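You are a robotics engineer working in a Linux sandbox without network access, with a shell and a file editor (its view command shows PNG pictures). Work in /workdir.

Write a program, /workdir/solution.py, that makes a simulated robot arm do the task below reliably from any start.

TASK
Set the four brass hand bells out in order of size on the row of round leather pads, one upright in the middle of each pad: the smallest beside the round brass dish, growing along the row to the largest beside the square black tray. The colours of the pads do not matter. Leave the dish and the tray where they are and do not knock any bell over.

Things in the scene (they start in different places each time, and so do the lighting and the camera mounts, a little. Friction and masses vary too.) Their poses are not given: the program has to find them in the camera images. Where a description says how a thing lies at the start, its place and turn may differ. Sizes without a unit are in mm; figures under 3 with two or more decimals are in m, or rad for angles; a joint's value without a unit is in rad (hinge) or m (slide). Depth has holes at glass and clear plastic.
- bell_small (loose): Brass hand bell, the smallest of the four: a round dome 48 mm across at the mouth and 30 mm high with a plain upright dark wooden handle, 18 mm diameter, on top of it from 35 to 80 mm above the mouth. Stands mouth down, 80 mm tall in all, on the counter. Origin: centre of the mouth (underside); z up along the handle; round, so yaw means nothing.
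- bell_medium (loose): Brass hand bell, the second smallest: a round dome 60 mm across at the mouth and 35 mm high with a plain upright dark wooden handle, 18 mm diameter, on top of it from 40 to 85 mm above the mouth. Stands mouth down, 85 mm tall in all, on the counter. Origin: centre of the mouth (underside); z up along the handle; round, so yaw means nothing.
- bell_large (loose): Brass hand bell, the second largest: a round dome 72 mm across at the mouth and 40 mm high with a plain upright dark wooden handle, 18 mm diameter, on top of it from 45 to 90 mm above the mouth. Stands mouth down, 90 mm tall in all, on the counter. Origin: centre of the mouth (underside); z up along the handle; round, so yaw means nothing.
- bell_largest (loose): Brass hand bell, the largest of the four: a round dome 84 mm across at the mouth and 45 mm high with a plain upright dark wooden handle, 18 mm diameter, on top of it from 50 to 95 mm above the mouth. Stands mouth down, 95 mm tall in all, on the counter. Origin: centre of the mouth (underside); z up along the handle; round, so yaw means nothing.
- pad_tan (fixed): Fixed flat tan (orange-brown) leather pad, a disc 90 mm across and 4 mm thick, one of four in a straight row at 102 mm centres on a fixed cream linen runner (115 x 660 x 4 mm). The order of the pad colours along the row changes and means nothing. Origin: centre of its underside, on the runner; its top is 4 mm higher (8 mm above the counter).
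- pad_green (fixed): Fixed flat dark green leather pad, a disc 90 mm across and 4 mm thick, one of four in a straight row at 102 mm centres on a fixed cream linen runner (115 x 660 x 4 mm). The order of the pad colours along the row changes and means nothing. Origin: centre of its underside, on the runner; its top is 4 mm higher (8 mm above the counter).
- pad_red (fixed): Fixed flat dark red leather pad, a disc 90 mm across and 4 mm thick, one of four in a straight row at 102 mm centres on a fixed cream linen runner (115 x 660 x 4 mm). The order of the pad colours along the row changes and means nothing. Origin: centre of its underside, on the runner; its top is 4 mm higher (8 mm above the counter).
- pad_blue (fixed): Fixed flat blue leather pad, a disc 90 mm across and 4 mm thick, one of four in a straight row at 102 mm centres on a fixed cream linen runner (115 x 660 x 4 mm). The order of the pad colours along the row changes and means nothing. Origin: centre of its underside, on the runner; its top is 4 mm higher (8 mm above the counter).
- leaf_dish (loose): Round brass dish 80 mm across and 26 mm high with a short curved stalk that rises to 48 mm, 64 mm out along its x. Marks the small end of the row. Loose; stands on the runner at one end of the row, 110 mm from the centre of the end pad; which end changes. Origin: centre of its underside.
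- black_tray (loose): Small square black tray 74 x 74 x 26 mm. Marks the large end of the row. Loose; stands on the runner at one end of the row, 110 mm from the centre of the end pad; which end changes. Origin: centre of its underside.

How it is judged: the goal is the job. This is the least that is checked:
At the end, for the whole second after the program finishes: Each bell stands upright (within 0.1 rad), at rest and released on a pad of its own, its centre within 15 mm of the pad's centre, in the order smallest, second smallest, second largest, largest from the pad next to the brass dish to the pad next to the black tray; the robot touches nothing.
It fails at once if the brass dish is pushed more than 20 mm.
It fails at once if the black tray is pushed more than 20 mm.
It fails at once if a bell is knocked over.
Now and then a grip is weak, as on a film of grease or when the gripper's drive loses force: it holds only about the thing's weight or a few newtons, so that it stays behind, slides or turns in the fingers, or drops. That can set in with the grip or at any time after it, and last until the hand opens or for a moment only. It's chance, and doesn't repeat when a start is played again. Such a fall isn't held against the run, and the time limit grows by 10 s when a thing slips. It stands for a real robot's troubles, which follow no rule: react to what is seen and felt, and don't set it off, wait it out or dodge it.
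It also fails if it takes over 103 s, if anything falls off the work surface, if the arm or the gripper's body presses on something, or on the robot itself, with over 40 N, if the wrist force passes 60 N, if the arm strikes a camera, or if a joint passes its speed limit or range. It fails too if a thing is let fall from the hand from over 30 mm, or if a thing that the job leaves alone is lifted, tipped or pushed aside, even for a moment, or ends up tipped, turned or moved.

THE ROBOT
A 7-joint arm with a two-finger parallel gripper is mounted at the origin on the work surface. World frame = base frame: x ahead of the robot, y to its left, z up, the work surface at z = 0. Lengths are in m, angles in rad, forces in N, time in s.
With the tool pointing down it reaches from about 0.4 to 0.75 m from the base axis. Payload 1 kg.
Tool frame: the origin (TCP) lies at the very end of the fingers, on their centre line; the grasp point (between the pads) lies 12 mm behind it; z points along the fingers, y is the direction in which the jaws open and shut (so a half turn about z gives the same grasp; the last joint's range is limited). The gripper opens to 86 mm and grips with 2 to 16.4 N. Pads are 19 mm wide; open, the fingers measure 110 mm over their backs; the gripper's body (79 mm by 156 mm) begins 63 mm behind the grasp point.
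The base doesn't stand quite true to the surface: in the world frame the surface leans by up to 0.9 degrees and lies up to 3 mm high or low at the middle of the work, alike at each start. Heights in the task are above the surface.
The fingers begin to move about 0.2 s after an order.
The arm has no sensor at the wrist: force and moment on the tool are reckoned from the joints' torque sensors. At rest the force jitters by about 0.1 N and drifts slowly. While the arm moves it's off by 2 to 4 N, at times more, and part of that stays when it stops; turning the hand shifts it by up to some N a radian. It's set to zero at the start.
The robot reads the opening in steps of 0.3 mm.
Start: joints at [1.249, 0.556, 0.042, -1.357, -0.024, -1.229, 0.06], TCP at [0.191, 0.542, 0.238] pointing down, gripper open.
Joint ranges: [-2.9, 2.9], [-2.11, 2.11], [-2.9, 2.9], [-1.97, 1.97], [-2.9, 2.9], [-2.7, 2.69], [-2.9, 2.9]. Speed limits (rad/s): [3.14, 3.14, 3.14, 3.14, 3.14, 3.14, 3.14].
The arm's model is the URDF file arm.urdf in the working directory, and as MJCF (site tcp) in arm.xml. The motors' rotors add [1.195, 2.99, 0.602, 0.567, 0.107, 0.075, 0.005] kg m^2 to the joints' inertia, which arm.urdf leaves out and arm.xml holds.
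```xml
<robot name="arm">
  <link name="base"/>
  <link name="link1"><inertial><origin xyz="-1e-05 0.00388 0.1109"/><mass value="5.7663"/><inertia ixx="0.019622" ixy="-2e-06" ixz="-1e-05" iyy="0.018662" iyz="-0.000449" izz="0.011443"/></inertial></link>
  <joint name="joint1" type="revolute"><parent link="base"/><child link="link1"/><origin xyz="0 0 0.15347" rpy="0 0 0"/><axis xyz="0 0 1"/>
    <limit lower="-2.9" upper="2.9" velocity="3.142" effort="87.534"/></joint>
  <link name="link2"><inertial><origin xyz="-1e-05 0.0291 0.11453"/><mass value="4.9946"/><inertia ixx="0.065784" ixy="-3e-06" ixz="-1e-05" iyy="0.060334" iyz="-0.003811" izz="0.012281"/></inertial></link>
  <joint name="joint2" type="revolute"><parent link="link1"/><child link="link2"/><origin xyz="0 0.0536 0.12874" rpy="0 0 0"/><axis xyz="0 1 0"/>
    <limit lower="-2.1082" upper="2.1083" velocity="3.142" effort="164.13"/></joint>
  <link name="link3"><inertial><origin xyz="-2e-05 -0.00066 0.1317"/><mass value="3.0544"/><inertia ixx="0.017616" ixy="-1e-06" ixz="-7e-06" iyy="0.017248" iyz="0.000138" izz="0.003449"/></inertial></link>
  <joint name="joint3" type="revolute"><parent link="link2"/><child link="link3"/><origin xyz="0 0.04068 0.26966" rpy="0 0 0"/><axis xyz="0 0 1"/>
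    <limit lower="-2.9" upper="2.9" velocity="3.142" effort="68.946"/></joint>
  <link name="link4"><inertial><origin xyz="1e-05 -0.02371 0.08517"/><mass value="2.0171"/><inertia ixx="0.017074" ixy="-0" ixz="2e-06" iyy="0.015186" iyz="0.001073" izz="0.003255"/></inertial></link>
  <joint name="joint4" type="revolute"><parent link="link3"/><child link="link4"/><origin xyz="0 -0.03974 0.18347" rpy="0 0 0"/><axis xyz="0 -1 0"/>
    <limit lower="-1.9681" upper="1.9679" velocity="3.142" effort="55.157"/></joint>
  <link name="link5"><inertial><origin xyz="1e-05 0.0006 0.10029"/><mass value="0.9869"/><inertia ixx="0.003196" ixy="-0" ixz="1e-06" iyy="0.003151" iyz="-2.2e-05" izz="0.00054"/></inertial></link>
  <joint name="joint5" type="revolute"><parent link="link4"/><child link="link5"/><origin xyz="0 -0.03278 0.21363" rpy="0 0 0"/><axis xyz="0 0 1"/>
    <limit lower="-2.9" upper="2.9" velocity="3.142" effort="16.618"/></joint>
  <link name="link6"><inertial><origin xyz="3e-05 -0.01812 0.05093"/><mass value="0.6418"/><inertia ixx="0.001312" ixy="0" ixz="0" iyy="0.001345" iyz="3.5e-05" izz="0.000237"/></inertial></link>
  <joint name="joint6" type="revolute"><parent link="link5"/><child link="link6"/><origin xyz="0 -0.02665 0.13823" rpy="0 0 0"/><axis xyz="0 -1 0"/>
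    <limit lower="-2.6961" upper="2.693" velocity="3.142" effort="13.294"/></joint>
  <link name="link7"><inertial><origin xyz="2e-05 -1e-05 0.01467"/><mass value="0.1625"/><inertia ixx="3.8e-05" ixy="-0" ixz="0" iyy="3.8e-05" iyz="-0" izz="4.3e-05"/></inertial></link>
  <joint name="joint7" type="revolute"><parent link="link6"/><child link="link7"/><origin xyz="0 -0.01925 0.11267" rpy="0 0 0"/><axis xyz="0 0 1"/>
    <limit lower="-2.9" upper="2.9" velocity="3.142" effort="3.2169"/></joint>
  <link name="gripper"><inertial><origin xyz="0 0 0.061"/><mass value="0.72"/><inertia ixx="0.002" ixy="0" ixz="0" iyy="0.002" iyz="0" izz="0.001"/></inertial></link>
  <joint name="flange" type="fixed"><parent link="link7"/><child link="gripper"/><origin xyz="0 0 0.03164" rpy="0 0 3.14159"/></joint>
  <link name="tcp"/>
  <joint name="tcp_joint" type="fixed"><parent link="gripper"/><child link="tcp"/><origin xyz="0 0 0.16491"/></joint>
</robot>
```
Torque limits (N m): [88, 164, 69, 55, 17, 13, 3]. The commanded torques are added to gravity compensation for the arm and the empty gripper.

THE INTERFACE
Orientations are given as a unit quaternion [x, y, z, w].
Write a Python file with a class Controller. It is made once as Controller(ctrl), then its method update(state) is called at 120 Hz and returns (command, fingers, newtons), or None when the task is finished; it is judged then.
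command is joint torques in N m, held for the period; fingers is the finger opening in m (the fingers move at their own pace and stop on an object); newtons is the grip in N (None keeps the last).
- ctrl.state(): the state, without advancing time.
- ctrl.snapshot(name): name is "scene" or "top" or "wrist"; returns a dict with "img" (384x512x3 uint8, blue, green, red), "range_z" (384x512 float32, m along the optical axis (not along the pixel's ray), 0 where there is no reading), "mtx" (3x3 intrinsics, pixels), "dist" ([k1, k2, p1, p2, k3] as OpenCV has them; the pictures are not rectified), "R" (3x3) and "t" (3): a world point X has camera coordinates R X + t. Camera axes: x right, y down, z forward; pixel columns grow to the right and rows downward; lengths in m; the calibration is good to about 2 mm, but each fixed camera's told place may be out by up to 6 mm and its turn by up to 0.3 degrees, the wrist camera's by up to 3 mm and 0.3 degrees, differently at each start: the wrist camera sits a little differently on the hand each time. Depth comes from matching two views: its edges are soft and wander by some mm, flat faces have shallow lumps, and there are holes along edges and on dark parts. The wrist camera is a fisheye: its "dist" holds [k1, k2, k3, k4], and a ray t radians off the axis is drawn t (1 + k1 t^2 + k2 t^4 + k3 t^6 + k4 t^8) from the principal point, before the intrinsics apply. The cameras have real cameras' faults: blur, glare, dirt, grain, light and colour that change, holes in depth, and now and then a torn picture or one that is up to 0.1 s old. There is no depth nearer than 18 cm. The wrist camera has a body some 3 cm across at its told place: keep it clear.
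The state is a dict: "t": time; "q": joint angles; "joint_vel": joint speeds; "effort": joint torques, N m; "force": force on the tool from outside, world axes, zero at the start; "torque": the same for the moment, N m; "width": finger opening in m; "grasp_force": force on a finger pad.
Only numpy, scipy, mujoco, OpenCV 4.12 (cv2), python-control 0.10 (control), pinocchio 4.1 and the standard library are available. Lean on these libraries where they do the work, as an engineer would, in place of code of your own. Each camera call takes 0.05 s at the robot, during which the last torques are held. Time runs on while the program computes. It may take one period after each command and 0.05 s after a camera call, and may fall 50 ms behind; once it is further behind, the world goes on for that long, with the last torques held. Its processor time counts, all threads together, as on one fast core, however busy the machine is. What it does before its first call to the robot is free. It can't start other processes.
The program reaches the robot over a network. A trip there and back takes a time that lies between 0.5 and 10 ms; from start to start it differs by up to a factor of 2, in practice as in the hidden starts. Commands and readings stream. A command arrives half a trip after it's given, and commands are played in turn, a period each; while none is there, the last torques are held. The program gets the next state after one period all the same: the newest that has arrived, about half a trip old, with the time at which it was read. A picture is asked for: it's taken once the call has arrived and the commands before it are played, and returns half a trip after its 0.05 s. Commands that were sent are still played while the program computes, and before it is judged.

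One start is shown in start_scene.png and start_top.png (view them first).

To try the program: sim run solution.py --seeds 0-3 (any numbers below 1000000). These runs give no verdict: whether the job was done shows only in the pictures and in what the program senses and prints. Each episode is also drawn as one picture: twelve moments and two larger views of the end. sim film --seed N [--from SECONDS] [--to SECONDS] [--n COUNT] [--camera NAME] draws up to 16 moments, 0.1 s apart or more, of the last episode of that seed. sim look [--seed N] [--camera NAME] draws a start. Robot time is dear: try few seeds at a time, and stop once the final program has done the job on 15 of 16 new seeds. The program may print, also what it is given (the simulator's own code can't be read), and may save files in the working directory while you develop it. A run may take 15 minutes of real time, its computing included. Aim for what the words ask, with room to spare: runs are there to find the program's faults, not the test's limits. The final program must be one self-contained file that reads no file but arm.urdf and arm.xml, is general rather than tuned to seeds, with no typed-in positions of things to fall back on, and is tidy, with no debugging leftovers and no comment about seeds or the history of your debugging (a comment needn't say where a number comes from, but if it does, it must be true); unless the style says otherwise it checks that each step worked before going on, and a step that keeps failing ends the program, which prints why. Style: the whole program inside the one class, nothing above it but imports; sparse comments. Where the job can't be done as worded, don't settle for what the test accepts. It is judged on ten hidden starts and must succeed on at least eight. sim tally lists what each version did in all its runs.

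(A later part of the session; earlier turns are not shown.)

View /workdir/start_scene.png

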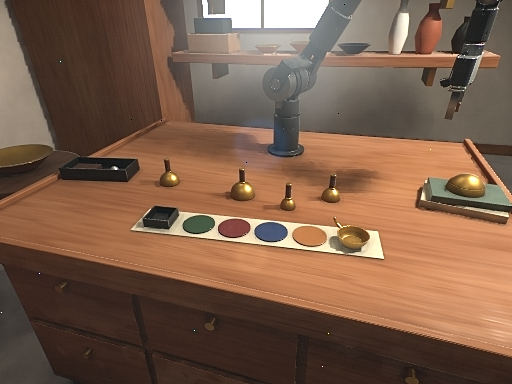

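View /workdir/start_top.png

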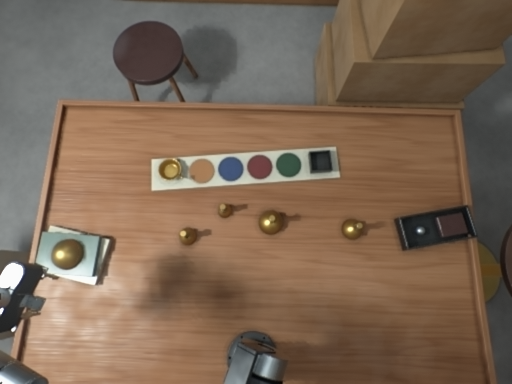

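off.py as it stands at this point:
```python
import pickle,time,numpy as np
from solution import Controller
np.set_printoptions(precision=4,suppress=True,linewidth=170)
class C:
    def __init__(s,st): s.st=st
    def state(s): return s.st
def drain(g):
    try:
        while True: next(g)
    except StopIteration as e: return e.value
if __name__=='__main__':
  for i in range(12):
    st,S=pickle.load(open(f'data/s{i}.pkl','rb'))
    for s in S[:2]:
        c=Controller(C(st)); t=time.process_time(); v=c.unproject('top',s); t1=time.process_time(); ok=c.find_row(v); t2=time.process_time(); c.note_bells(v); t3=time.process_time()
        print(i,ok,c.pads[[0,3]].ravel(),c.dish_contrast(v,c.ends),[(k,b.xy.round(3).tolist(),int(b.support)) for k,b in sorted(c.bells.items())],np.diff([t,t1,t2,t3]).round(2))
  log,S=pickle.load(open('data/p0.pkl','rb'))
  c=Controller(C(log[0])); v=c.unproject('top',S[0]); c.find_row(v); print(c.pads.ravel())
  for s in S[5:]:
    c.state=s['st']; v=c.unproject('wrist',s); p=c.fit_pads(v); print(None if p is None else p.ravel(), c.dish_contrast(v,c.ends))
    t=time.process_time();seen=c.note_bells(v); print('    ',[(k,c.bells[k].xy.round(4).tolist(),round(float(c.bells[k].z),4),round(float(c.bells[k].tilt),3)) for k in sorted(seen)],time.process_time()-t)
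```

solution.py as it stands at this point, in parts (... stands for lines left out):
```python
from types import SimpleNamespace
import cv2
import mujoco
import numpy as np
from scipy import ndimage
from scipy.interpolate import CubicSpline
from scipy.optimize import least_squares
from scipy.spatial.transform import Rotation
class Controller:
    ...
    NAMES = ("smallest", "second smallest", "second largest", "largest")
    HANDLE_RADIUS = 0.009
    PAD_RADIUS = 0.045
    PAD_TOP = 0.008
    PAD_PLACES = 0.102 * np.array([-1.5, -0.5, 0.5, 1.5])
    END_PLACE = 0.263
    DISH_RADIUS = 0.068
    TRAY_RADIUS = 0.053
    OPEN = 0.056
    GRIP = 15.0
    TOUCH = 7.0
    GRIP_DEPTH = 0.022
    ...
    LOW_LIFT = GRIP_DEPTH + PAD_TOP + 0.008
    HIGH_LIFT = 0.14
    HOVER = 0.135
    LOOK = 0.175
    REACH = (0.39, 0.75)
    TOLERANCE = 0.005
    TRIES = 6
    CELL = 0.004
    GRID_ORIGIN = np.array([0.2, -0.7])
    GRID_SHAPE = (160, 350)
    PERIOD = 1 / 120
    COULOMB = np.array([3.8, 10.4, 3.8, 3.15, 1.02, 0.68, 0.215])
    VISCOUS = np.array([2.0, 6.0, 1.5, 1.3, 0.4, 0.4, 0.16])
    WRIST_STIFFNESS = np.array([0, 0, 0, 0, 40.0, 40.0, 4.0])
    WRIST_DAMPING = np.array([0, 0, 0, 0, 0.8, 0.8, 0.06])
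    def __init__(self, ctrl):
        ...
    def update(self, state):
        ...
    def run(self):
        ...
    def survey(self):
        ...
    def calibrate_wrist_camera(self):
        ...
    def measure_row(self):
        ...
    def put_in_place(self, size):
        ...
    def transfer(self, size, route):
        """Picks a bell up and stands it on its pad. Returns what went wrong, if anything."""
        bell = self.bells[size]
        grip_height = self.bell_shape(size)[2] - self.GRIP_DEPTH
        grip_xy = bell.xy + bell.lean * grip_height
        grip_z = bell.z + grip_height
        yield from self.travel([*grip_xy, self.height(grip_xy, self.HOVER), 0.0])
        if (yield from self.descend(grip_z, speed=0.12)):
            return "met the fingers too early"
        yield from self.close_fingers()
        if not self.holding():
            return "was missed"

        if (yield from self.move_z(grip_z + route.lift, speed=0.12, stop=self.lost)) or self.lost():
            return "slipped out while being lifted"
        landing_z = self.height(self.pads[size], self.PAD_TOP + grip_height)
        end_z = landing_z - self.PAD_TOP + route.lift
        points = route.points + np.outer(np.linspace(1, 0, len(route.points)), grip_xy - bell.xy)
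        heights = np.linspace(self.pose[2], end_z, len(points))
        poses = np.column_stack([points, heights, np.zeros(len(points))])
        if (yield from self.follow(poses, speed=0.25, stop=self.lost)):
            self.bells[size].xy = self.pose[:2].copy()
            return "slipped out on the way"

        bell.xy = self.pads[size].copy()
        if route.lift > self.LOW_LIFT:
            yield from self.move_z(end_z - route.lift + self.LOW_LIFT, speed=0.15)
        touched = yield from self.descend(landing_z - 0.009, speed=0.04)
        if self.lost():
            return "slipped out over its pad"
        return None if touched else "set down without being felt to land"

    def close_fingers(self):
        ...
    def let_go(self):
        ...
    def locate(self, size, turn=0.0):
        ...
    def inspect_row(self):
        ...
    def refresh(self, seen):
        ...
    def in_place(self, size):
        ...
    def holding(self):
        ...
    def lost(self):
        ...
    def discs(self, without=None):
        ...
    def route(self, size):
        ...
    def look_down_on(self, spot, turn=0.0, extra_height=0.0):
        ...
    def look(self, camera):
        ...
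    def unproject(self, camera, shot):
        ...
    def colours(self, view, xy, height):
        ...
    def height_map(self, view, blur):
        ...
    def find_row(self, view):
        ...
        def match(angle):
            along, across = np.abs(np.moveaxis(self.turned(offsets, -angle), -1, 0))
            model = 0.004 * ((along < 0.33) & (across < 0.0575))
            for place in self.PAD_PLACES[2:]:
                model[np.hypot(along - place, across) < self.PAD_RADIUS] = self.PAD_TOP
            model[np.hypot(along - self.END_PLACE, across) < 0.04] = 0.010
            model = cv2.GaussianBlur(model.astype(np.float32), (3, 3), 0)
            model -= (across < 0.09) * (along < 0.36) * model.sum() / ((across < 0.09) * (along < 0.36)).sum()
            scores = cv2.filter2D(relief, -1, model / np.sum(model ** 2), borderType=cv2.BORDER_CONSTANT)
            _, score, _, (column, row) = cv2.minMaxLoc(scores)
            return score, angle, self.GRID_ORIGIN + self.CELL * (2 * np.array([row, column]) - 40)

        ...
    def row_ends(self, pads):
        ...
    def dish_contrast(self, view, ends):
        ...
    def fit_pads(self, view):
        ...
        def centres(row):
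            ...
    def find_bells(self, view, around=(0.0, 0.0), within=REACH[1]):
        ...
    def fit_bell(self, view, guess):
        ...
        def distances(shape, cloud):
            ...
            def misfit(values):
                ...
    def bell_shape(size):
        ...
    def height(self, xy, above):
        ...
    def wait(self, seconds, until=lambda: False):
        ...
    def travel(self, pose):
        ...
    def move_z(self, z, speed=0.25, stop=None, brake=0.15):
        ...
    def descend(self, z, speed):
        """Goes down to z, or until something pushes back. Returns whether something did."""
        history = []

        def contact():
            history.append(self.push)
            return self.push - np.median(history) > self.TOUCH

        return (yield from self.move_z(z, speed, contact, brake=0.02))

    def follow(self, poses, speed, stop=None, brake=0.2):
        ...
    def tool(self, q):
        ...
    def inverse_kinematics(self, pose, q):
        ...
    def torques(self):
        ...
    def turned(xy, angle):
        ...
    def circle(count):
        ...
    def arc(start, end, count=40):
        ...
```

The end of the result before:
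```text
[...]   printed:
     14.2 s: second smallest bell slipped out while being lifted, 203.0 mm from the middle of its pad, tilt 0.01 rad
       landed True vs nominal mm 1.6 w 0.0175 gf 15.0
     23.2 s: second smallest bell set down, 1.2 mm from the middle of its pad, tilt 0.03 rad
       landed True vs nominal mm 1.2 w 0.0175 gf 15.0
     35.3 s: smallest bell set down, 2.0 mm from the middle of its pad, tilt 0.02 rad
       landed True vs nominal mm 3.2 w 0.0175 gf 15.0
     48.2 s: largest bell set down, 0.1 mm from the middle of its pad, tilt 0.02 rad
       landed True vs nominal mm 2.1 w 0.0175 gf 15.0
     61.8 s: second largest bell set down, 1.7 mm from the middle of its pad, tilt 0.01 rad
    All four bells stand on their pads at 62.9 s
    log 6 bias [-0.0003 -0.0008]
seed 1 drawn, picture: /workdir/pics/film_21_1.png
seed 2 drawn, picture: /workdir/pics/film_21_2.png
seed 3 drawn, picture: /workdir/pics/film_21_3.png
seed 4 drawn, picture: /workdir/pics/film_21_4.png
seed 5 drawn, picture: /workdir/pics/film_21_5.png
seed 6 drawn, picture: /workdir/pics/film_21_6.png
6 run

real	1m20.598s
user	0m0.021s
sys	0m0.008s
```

```bash
cd /workdir; sim film --seed 6 --from 10 --to 15 --n 12; cat > rt.py <<'E'
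from off import *
from types import SimpleNamespace as N
import matplotlib; matplotlib.use('Agg'); import matplotlib.pyplot as plt
st,S=pickle.load(open('data/s0.pkl','rb')); c=Controller(C(st)); c.clutter=np.ones(c.GRID_SHAPE); c.surface=np.zeros(3)
rng=np.random.default_rng(0); high=0; mins=[]; f,ax=plt.subplots(4,3,figsize=(18,12)); ax=ax.ravel(); T=[]
for n in range(150):
    while True:
        mid=np.array([rng.uniform(.54,.68),rng.uniform(-.08,.14)]); a=np.pi/2+rng.uniform(-.3,.3)+np.pi*rng.integers(2); d=np.array([np.cos(a),np.sin(a)])
        c.pads=mid+np.outer(c.PAD_PLACES,d); c.ends=c.row_ends(c.pads)
        if np.linalg.norm(c.pads,axis=1).max()<.73: break
    while True:
        B=np.c_[rng.uniform(.33,.6,4),rng.uniform(-.31,.31,4)]; R=.024+.006*np.arange(4); nrm=np.array([d[1],-d[0]]); nrm*=np.sign(nrm[0])
        if (np.hypot(*B.T)>.41).all() and ((mid-B)@nrm>.0575+R+.01).all() and all(np.linalg.norm(B[i]-B[j])>R[i]+R[j]+.015 for i in range(4) for j in range(i)): break
    c.bells={k:N(xy=B[k],tilt=0) for k in range(4)}
    if n<12:
        for p,r in c.discs()+[(p,.045) for p in c.pads]: ax[n].add_patch(plt.Circle(p[::-1],r,fill=False))
        ax[n].set_aspect(1)
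    while w:=[k for k in range(4) if not c.in_place(k)]:
        k=min(w,key=lambda k:c.route(k).cost); t=time.process_time(); r=c.route(k); T.append(time.process_time()-t)
        if r.cost>50: high+=1
        else: mins.append(min((np.linalg.norm(r.points-p,axis=1)-rr-R[k]).min() for p,rr in c.discs(k)))
        q=c.q_ref
        for p in r.points: q=c.inverse_kinematics(np.r_[p,.056+r.lift,0],q)
        for p in r.points[[0,-1]]:
            for z in (.05,.135): c.inverse_kinematics(np.r_[p,z,0],q)
        if n<12: ax[n].plot(*r.points.T[::-1],'.-')
        c.bells[k].xy=c.pads[k]
print(high,len(mins),np.percentile(mins,[0,1,10,50]),np.mean(T)); plt.tight_layout();plt.savefig('m.png',dpi=80)
for r in [.40,.41,.42,.45,.6,.72,.75]:
  for th in (-.75,0,.75):
    for turn in (-1.5,-1.2,0,1.2,1.5):
      for eh in (0,.1):
        spot=r*np.array([np.cos(th),np.sin(th)]); xy=spot-.06*c.turned(spot/r,turn); xy*=max(1,.36/np.linalg.norm(xy))
        try:
            q=c.q_ref
            for p in np.c_[c.arc(c.pose[:2],xy,20),np.linspace(c.pose[2:],[.17+eh,turn],20)]: q=c.inverse_kinematics(p,q)
        except RuntimeError as e: print(r,th,turn,eh,e) if th==0 else 0
E
OMP_NUM_THREADS=1 python3 rt.py; ls -t pics | head -1
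```

View /workdir/m.png

```text
picture: /workdir/pics/part_0_6.png
2 598 [0.0055 0.0122 0.015  0.018 ] 0.007757349449999948
part_0_6.png
```

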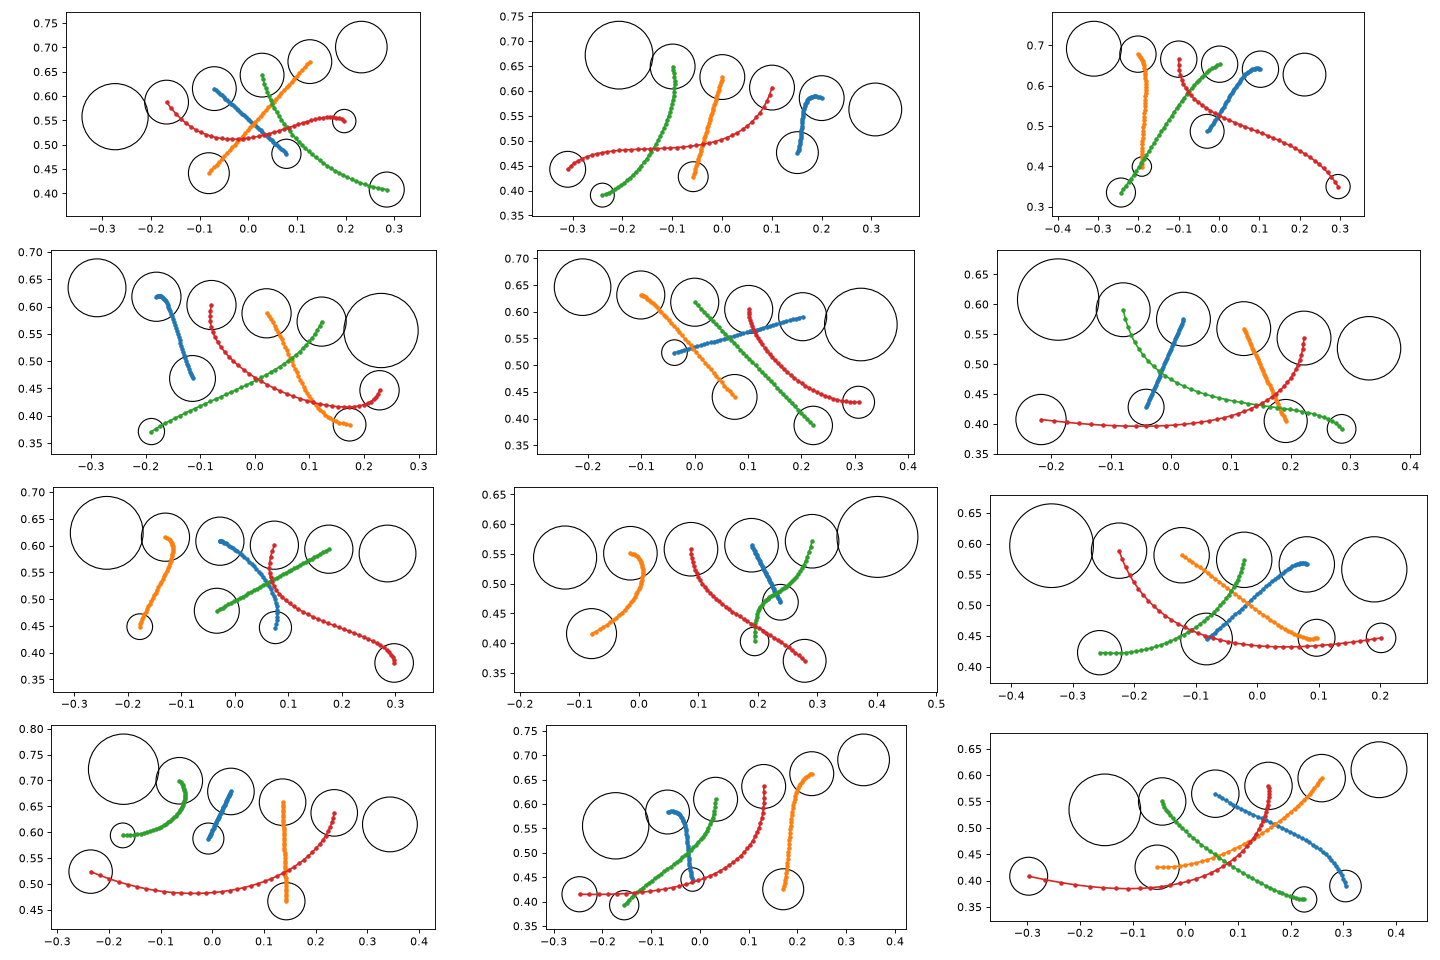

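View /workdir/pics/part_0_6.png

```bash
cd /workdir; cat > inj.py <<'E'

Dev = Controller
class Controller(Dev):
    n=0; until=-1; armed=None
    PLAN={1:0.06,3:0.035,5:0.12}
    def transfer(s,size,route):
        s.n+=1; s.armed=s.PLAN.get(s.n); s.size=size
        if s.n==7: route=SimpleNamespace(cost=100,points=s.arc(s.bells[size].xy,s.pads[size]),lift=s.HIGH_LIFT); print('forced high')
        return (yield from super().transfer(size,route))
    def update(s,st):
        r=super().update(st)
        if r is None: return r
        if s.armed and s.opening==0 and s.holding():
            p=s.tool(s.q_ref)[0]; s.tool(s.q_ref+0.2*s.v_ref); pa=s.data.site_xpos[0]
            if np.linalg.norm(pa[:2]-s.pads[s.size])<s.armed: s.armed=None; s.until=st['t']+0.16; print('   inject',st['t'],'speed',np.linalg.norm(pa-p)/.2)
        return (r[0],0.0205,r[2]) if st['t']<s.until else r
E
cat solution.py devtail.py inj.py > dev2.py; sim run dev2.py --seeds 7-8
```

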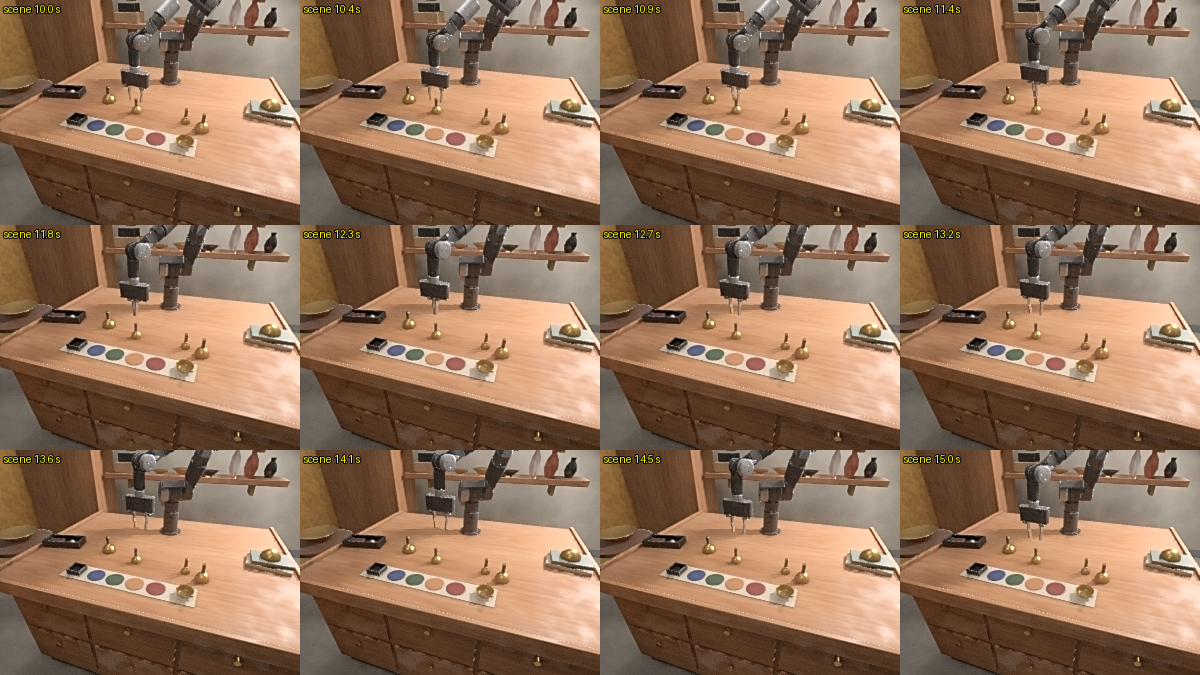

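```text
seed 7: ran (79.16 s, 0.59 s of it while the program computed)
  peaks (forces smoothed over 0.04 s; joint_speed as a share of its limit): {'wrist_N': 12.15, 'joint_speed': 0.6}
  printed:
       inject 12.875 speed 0.26612237147442247
     16.5 s: second smallest bell slipped out on the way, 37.6 mm from the middle of its pad, tilt 0.02 rad
       landed True vs nominal mm 2.2 w 0.0175 gf 15.0
     24.6 s: second smallest bell set down, 0.9 mm from the middle of its pad, tilt 0.02 rad
       inject 30.8333 speed 0.2636144201886444
     34.5 s: smallest bell slipped out on the way, 10.9 mm from the middle of its pad, tilt 0.03 rad
       landed True vs nominal mm 1.3 w 0.0175 gf 15.0
     42.7 s: smallest bell set down, 1.4 mm from the middle of its pad, tilt 0.01 rad
       inject 48.8 speed 0.14864624592069806
     52.3 s: largest bell slipped out on the way, 90.0 mm from the middle of its pad, tilt 0.06 rad
       landed True vs nominal mm 3.0 w 0.0175 gf 15.0
     60.7 s: largest bell set down, 2.2 mm from the middle of its pad, tilt 0.02 rad
    forced high
       landed True vs nominal mm 2.1 w 0.0175 gf 15.0
     76.4 s: second largest bell set down, 1.7 mm from the middle of its pad, tilt 0.01 rad
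    All four bells stand on their pads at 77.5 s
    log 7 bias [-0.      0.0007]
seed 8: ran (84.38 s, 0.55 s of it while the program computed)
  peaks (forces smoothed over 0.04 s; joint_speed as a share of its limit): {'wrist_N': 11.92, 'joint_speed': 0.6}
  printed:
       inject 13.9333 speed 0.25424355742958693
     17.5 s: second smallest bell slipped out on the way, 63.8 mm from the middle of its pad, tilt 0.19 rad
       landed True vs nominal mm 6.3 w 0.0175 gf 15.0
     25.6 s: second smallest bell set down, 8.4 mm from the middle of its pad, tilt 0.01 rad
       inject 28.1333 speed 0.0
       landed True vs nominal mm 2.4 w 0.0175 gf 15.0
     33.4 s: second smallest bell set down, 0.6 mm from the middle of its pad, tilt 0.02 rad
       landed True vs nominal mm 2.8 w 0.0175 gf 15.0
     44.9 s: largest bell set down, 0.8 mm from the middle of its pad, tilt 0.01 rad
       inject 52.8583 speed 0.244378668685877
     56.5 s: smallest bell slipped out on the way, 96.5 mm from the middle of its pad, tilt 0.01 rad
       landed True vs nominal mm 0.3 w 0.0178 gf 15.0
     65.9 s: smallest bell set down, 1.1 mm from the middle of its pad, tilt 0.03 rad
    forced high
       landed True vs nominal mm 2.5 w 0.0175 gf 15.0
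     81.6 s: second largest bell set down, 1.2 mm from the middle of its pad, tilt 0.02 rad
    All four bells stand on their pads at 82.7 s
    log 8 bias [-0.0001 -0.0003]
seed 7 drawn, picture: /workdir/pics/film_23_7.png
seed 8 drawn, picture: /workdir/pics/film_23_8.png
2 run
```

```bash
cd /workdir; python3 - <<'E'
s=open('solution.py').read()
def rep(a,b):
    global s
    assert s.count(a)==1,a
    s=s.replace(a,b)
rep('"""Goes down to z, or until something pushes back. Returns whether something did."""','"""Goes down to z. Stops and returns True if something pushes back or the bell is lost."""')
rep("np.median(history) > self.TOUCH","np.median(history) > self.TOUCH or self.lost()")
rep("self.LOW_LIFT, speed=0.15)","self.LOW_LIFT, speed=0.15, stop=self.lost)")
rep("""            model -= (across < 0.09) * (along < 0.36) * model.sum() / ((across < 0.09) * (along < 0.36)).sum()
""","""            surround = (across < 0.09) & (along < 0.36)
            model[surround] -= model[surround].mean()
""")
open('solution.py','w').write(s)
E
sim run solution.py --seeds 100-107 | tee out1.txt
```

```text
seed 100: ran (54.14 s, 0.33 s of it while the program computed)
  peaks (forces smoothed over 0.04 s; joint_speed as a share of its limit): {'wrist_N': 11.47, 'joint_speed': 0.61}
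  printed:
     17.1 s: second smallest bell set down, 1.5 mm from the middle of its pad, tilt 0.03 rad
     28.2 s: second largest bell set down, 0.8 mm from the middle of its pad, tilt 0.01 rad
     40.1 s: smallest bell set down, 1.3 mm from the middle of its pad, tilt 0.02 rad
     51.4 s: largest bell set down, 0.8 mm from the middle of its pad, tilt 0.02 rad
    All four bells stand on their pads at 52.8 s
seed 101: ran (66.33 s, 0.33 s of it while the program computed)
  peaks (forces smoothed over 0.04 s; joint_speed as a share of its limit): {'wrist_N': 10.94, 'joint_speed': 0.6}
  printed:
     17.5 s: second smallest bell set down, 1.4 mm from the middle of its pad, tilt 0.02 rad
     28.9 s: smallest bell set down, 1.4 mm from the middle of its pad, tilt 0.01 rad
     37.9 s: second largest bell slipped out while being lifted, 422.1 mm from the middle of its pad, tilt 0.01 rad
     48.5 s: second largest bell set down, 2.3 mm from the middle of its pad, tilt 0.02 rad
     63.6 s: largest bell set down, 1.1 mm from the middle of its pad, tilt 0.01 rad
    All four bells stand on their pads at 65.0 s
seed 102: ran (54.91 s, 0.3 s of it while the program computed)
  peaks (forces smoothed over 0.04 s; joint_speed as a share of its limit): {'wrist_N': 10.14, 'joint_speed': 0.6}
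  printed:
     18.3 s: largest bell set down, 0.8 mm from the middle of its pad, tilt 0.00 rad
     29.2 s: second largest bell set down, 0.9 mm from the middle of its pad, tilt 0.01 rad
     40.8 s: smallest bell set down, 1.2 mm from the middle of its pad, tilt 0.03 rad
     52.5 s: second smallest bell set down, 1.2 mm from the middle of its pad, tilt 0.03 rad
    All four bells stand on their pads at 53.6 s
seed 103: ran (59.85 s, 0.29 s of it while the program computed)
  peaks (forces smoothed over 0.04 s; joint_speed as a share of its limit): {'wrist_N': 9.97, 'joint_speed': 0.6}
  printed:
     17.1 s: second largest bell set down, 0.9 mm from the middle of its pad, tilt 0.02 rad
     28.3 s: second smallest bell set down, 1.7 mm from the middle of its pad, tilt 0.02 rad
     39.5 s: smallest bell set down, 1.3 mm from the middle of its pad, tilt 0.02 rad
     47.9 s: largest bell slipped out while being lifted, 180.1 mm from the middle of its pad, tilt 0.01 rad
     57.3 s: largest bell set down, 1.1 mm from the middle of its pad, tilt 0.00 rad
    All four bells stand on their pads at 58.5 s
seed 104: ran (56.29 s, 0.28 s of it while the program computed)
  peaks (forces smoothed over 0.04 s; joint_speed as a share of its limit): {'wrist_N': 12.44, 'joint_speed': 0.61}
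  printed:
     17.9 s: second smallest bell set down, 0.9 mm from the middle of its pad, tilt 0.02 rad
     28.6 s: second largest bell set down, 1.0 mm from the middle of its pad, tilt 0.02 rad
     39.3 s: smallest bell set down, 1.5 mm from the middle of its pad, tilt 0.02 rad
     53.6 s: largest bell set down, 1.4 mm from the middle of its pad, tilt 0.01 rad
    All four bells stand on their pads at 54.9 s
seed 105: ran (61.4 s, 0.24 s of it while the program computed)
  peaks (forces smoothed over 0.04 s; joint_speed as a share of its limit): {'wrist_N': 9.67, 'joint_speed': 0.6}
  printed:
     18.3 s: second smallest bell set down, 0.8 mm from the middle of its pad, tilt 0.02 rad
     29.9 s: smallest bell set down, 1.3 mm from the middle of its pad, tilt 0.02 rad
     42.9 s: second largest bell set down, 1.8 mm from the middle of its pad, tilt 0.02 rad
     58.7 s: largest bell set down, 1.3 mm from the middle of its pad, tilt 0.02 rad
    All four bells stand on their pads at 60.0 s
seed 106: ran (65.52 s, 0.26 s of it while the program computed)
  peaks (forces smoothed over 0.04 s; joint_speed as a share of its limit): {'wrist_N': 10.84, 'joint_speed': 0.6}
  printed:
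     16.5 s: second smallest bell set down, 2.2 mm from the middle of its pad, tilt 0.03 rad
     27.9 s: smallest bell set down, 2.2 mm from the middle of its pad, tilt 0.01 rad
     40.1 s: second largest bell set down, 1.2 mm from the middle of its pad, tilt 0.03 rad
     48.1 s: largest bell slipped out while being lifted, 530.7 mm from the middle of its pad, tilt 0.02 rad
     62.8 s: largest bell set down, 1.8 mm from the middle of its pad, tilt 0.01 rad
    All four bells stand on their pads at 64.2 s
seed 107: ran (55.57 s, 0.26 s of it while the program computed)
  peaks (forces smoothed over 0.04 s; joint_speed as a share of its limit): {'wrist_N': 10.53, 'joint_speed': 0.6}
  printed:
     17.0 s: second largest bell set down, 0.8 mm from the middle of its pad, tilt 0.01 rad
     28.2 s: second smallest bell set down, 1.1 mm from the middle of its pad, tilt 0.01 rad
     39.7 s: largest bell set down, 1.0 mm from the middle of its pad, tilt 0.01 rad
     52.8 s: smallest bell set down, 1.6 mm from the middle of its pad, tilt 0.01 rad
    All four bells stand on their pads at 54.2 s
seed 100 drawn, picture: /workdir/pics/film_31_100.png
seed 101 drawn, picture: /workdir/pics/film_31_101.png
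seed 102 drawn, picture: /workdir/pics/film_31_102.png
seed 103 drawn, picture: /workdir/pics/film_31_103.png
seed 104 drawn, picture: /workdir/pics/film_31_104.png
seed 105 drawn, picture: /workdir/pics/film_31_105.png
seed 106 drawn, picture: /workdir/pics/film_31_106.png
seed 107 drawn, picture: /workdir/pics/film_31_107.png
8 run
```

```bash
cd /workdir; sim run solution.py --seeds 108-115 | tee out2.txt; python3 - <<'E'
import cv2,glob,numpy as np
ims=[cv2.imread(glob.glob(f'pics/film_*_{s}.png')[0])[735:1015,70:530] for s in range(100,116)]
for s,i in zip(range(100,116),ims): cv2.putText(i,str(s),(5,20),0,.7,(0,255,255),2)
cv2.imwrite('m.png',np.vstack([np.hstack(ims[i:i+4]) for i in range(0,16,4)]))
E
sim tally
```

View /workdir/m.png

```text
seed 108: ran (57.97 s, 0.39 s of it while the program computed)
  peaks (forces smoothed over 0.04 s; joint_speed as a share of its limit): {'wrist_N': 10.29, 'joint_speed': 0.61}
  printed:
     16.6 s: second largest bell set down, 1.5 mm from the middle of its pad, tilt 0.02 rad
     26.9 s: smallest bell set down, 1.8 mm from the middle of its pad, tilt 0.02 rad
     40.5 s: second smallest bell set down, 1.5 mm from the middle of its pad, tilt 0.01 rad
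     55.2 s: largest bell set down, 1.3 mm from the middle of its pad, tilt 0.02 rad
    All four bells stand on their pads at 56.6 s
seed 109: ran (54.68 s, 0.34 s of it while the program computed)
  peaks (forces smoothed over 0.04 s; joint_speed as a share of its limit): {'wrist_N': 10.62, 'joint_speed': 0.6}
  printed:
     17.6 s: second smallest bell set down, 1.9 mm from the middle of its pad, tilt 0.01 rad
     28.9 s: smallest bell set down, 0.6 mm from the middle of its pad, tilt 0.02 rad
     40.5 s: second largest bell set down, 1.2 mm from the middle of its pad, tilt 0.01 rad
     52.0 s: largest bell set down, 0.7 mm from the middle of its pad, tilt 0.02 rad
    All four bells stand on their pads at 53.3 s
seed 110: ran (60.18 s, 0.3 s of it while the program computed)
  peaks (forces smoothed over 0.04 s; joint_speed as a share of its limit): {'wrist_N': 11.27, 'joint_speed': 0.6}
  printed:
     13.9 s: largest bell slipped out while being lifted, 152.3 mm from the middle of its pad, tilt 0.02 rad
     23.0 s: largest bell set down, 1.4 mm from the middle of its pad, tilt 0.01 rad
     33.8 s: smallest bell set down, 2.1 mm from the middle of its pad, tilt 0.03 rad
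     44.8 s: second smallest bell set down, 1.7 mm from the middle of its pad, tilt 0.02 rad
     57.7 s: second largest bell set down, 1.1 mm from the middle of its pad, tilt 0.01 rad
    All four bells stand on their pads at 58.8 s
seed 111: ran (55.28 s, 0.25 s of it while the program computed)
  peaks (forces smoothed over 0.04 s; joint_speed as a share of its limit): {'wrist_N': 11.31, 'joint_speed': 0.6}
  printed:
     17.2 s: second smallest bell set down, 1.0 mm from the middle of its pad, tilt 0.02 rad
     28.6 s: second largest bell set down, 1.2 mm from the middle of its pad, tilt 0.02 rad
     41.3 s: smallest bell set down, 1.4 mm from the middle of its pad, tilt 0.00 rad
     52.6 s: largest bell set down, 2.1 mm from the middle of its pad, tilt 0.03 rad
    All four bells stand on their pads at 53.9 s
seed 112: ran (64.01 s, 0.24 s of it while the program computed)
  peaks (forces smoothed over 0.04 s; joint_speed as a share of its limit): {'wrist_N': 11.22, 'joint_speed': 0.6}
  printed:
     17.3 s: second largest bell set down, 1.4 mm from the middle of its pad, tilt 0.02 rad
     28.9 s: smallest bell set down, 1.2 mm from the middle of its pad, tilt 0.01 rad
     36.7 s: largest bell slipped out while being lifted, 345.6 mm from the middle of its pad, tilt 0.02 rad
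     48.6 s: largest bell set down, 1.4 mm from the middle of its pad, tilt 0.02 rad
     61.6 s: second smallest bell set down, 1.7 mm from the middle of its pad, tilt 0.03 rad
    All four bells stand on their pads at 62.7 s
seed 113: ran (53.53 s, 0.25 s of it while the program computed)
  peaks (forces smoothed over 0.04 s; joint_speed as a share of its limit): {'wrist_N': 12.13, 'joint_speed': 0.6}
  printed:
     17.1 s: second largest bell set down, 0.9 mm from the middle of its pad, tilt 0.02 rad
     27.8 s: second smallest bell set down, 1.4 mm from the middle of its pad, tilt 0.01 rad
     39.9 s: smallest bell set down, 2.0 mm from the middle of its pad, tilt 0.03 rad
     50.8 s: largest bell set down, 0.8 mm from the middle of its pad, tilt 0.01 rad
    All four bells stand on their pads at 52.2 s
seed 114: ran (57.05 s, 0.4 s of it while the program computed)
  peaks (forces smoothed over 0.04 s; joint_speed as a share of its limit): {'wrist_N': 9.96, 'joint_speed': 0.6}
  printed:
     17.4 s: second smallest bell set down, 1.0 mm from the middle of its pad, tilt 0.03 rad
     29.2 s: second largest bell set down, 1.7 mm from the middle of its pad, tilt 0.01 rad
     42.2 s: smallest bell set down, 1.9 mm from the middle of its pad, tilt 0.02 rad
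     54.3 s: largest bell set down, 1.6 mm from the middle of its pad, tilt 0.01 rad
    All four bells stand on their pads at 55.7 s
seed 115: ran (55.82 s, 0.32 s of it while the program computed)
  peaks (forces smoothed over 0.04 s; joint_speed as a share of its limit): {'wrist_N': 11.21, 'joint_speed': 0.6}
  printed:
     17.8 s: second largest bell set down, 1.5 mm from the middle of its pad, tilt 0.01 rad
     29.2 s: second smallest bell set down, 1.4 mm from the middle of its pad, tilt 0.01 rad
     40.6 s: smallest bell set down, 1.5 mm from the middle of its pad, tilt 0.02 rad
     53.1 s: largest bell set down, 1.7 mm from the middle of its pad, tilt 0.01 rad
    All four bells stand on their pads at 54.5 s
seed 108 drawn, picture: /workdir/pics/film_39_108.png
seed 109 drawn, picture: /workdir/pics/film_39_109.png
seed 110 drawn, picture: /workdir/pics/film_39_110.png
seed 111 drawn, picture: /workdir/pics/film_39_111.png
seed 112 drawn, picture: /workdir/pics/film_39_112.png
seed 113 drawn, picture: /workdir/pics/film_39_113.png
seed 114 drawn, picture: /workdir/pics/film_39_114.png
seed 115 drawn, picture: /workdir/pics/film_39_115.png
8 run
version 1, probe.py: 1 runs, on seeds 0; peak wrist force 0 N, highest fall 0 mm, largest shift of a thing to be left alone 0 mm
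version 2, probe.py: 1 runs, on seeds 0; peak wrist force 1 N, highest fall 0 mm, largest shift of a thing to be left alone 0 mm
version 3, probe2.py: 12 runs, on seeds 1-12; peak wrist force 1 N, highest fall 0 mm, largest shift of a thing to be left alone 0 mm
version 4, dev.py: 1 runs, on seeds 0; peak wrist force 7 N, highest fall 0 mm, largest shift of a thing to be left alone 0 mm
version 5, dev.py: 6 runs, on seeds 1-6; peak wrist force 12 N, highest fall 0 mm, largest shift of a thing to be left alone 0 mm
version 6, dev2.py: 2 runs, on seeds 7-8; peak wrist force 12 N, highest fall 23 mm, largest shift of a thing to be left alone 0 mm
version 7, solution.py as it stands: 16 runs, on seeds 100-115; peak wrist force 12 N, highest fall 0 mm, largest shift of a thing to be left alone 0 mm
```

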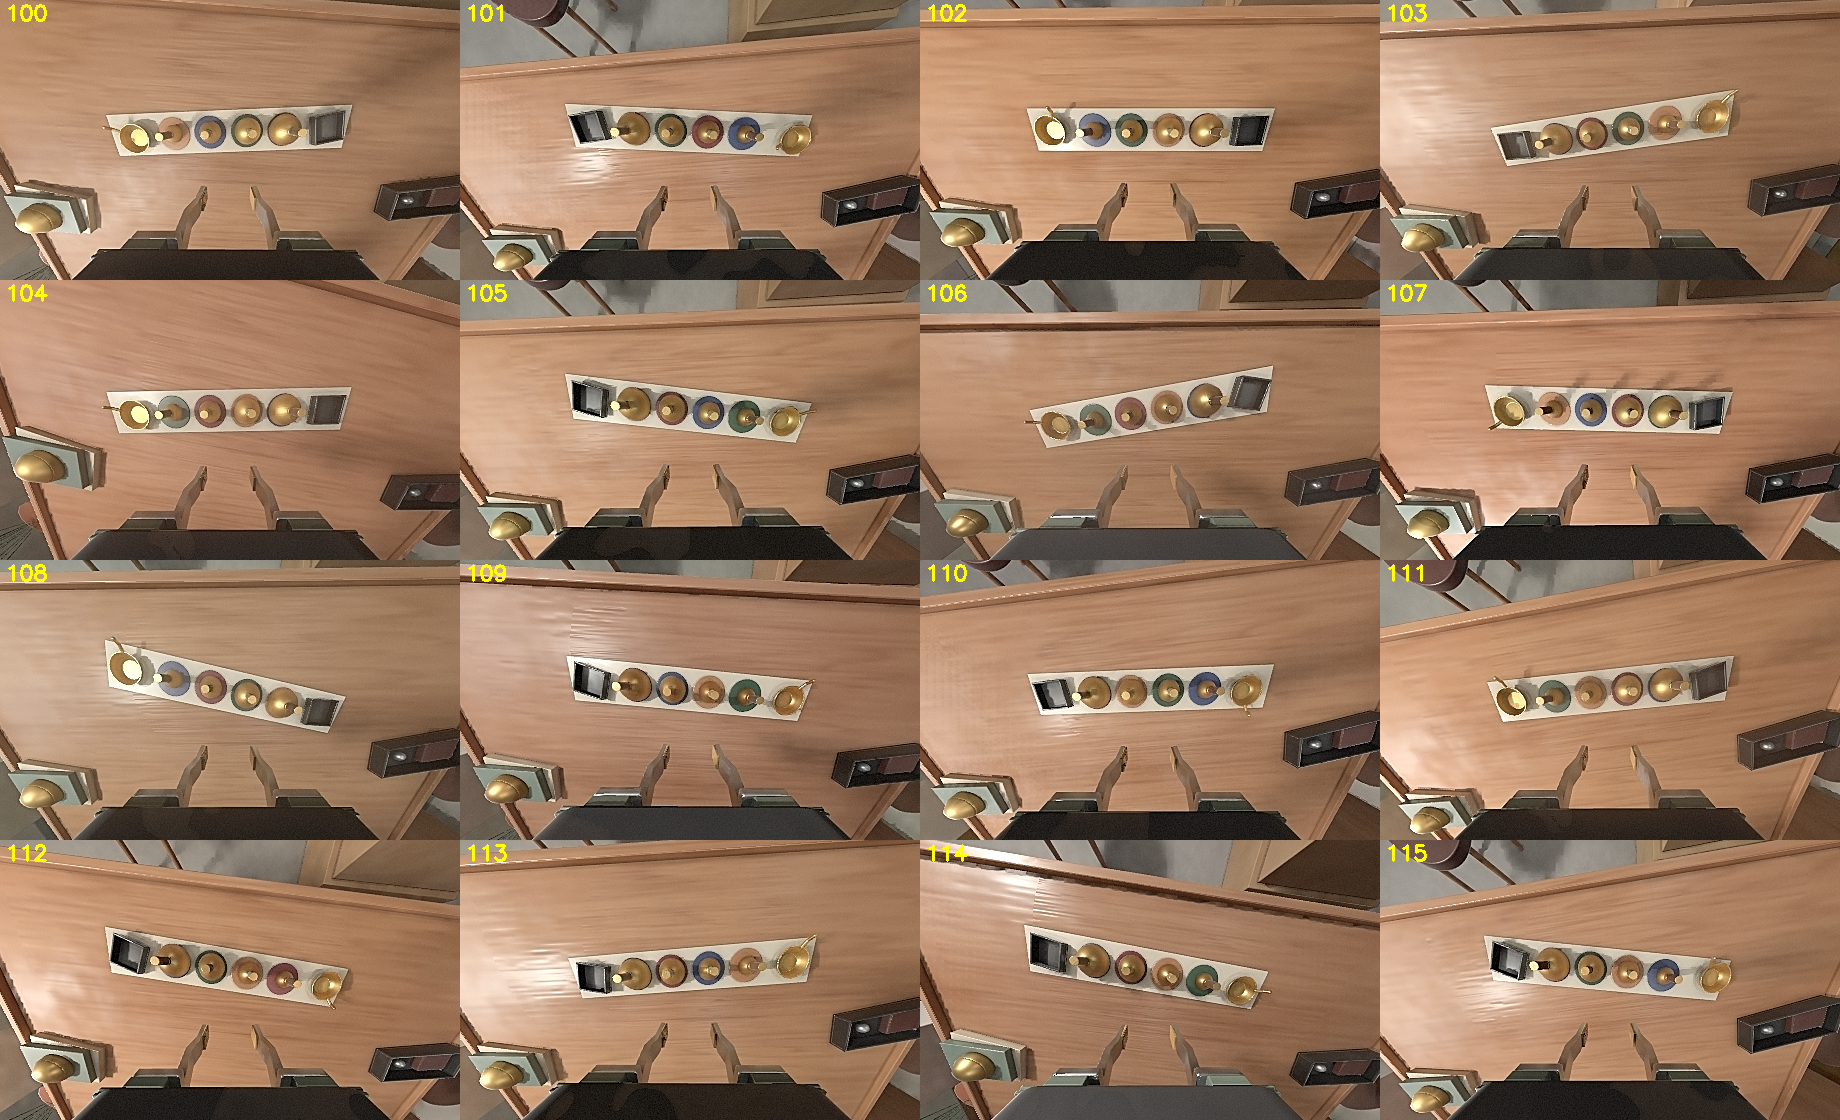

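```bash
cd /workdir; mkdir -p /tmp/scratch && mv an.py an2.py geo.py kin.py off.py pl.py rt.py t.py probe*.py dev*.py inj.py m.png m2.png out?.txt data /tmp/scratch/; rm -rf __pycache__; ls; head -14 solution.py; grep -n '#' solution.py
```

```text
arm.urdf
arm.xml
pics
solution.py
start_scene.png
start_top.png
from types import SimpleNamespace

import cv2
import mujoco
import numpy as np
from scipy import ndimage
from scipy.interpolate import CubicSpline
from scipy.optimize import least_squares
from scipy.spatial.transform import Rotation


class Controller:
    """Sets four hand bells out on their pads in order of size.

33:    # A bell that slides leaves the fingers before it can scrape over a pad.
84:    # The job
248:    # Routes
274:        # Near its ends a route need be no roomier than the ends themselves.
289:    # Seeing
441:        # Size and lean are scaled so that all six unknowns act like lengths.
471:    # Moving
541:        # Swinging the elbow aside lets the hand come nearer the base.
571:    # Plane geometry
```

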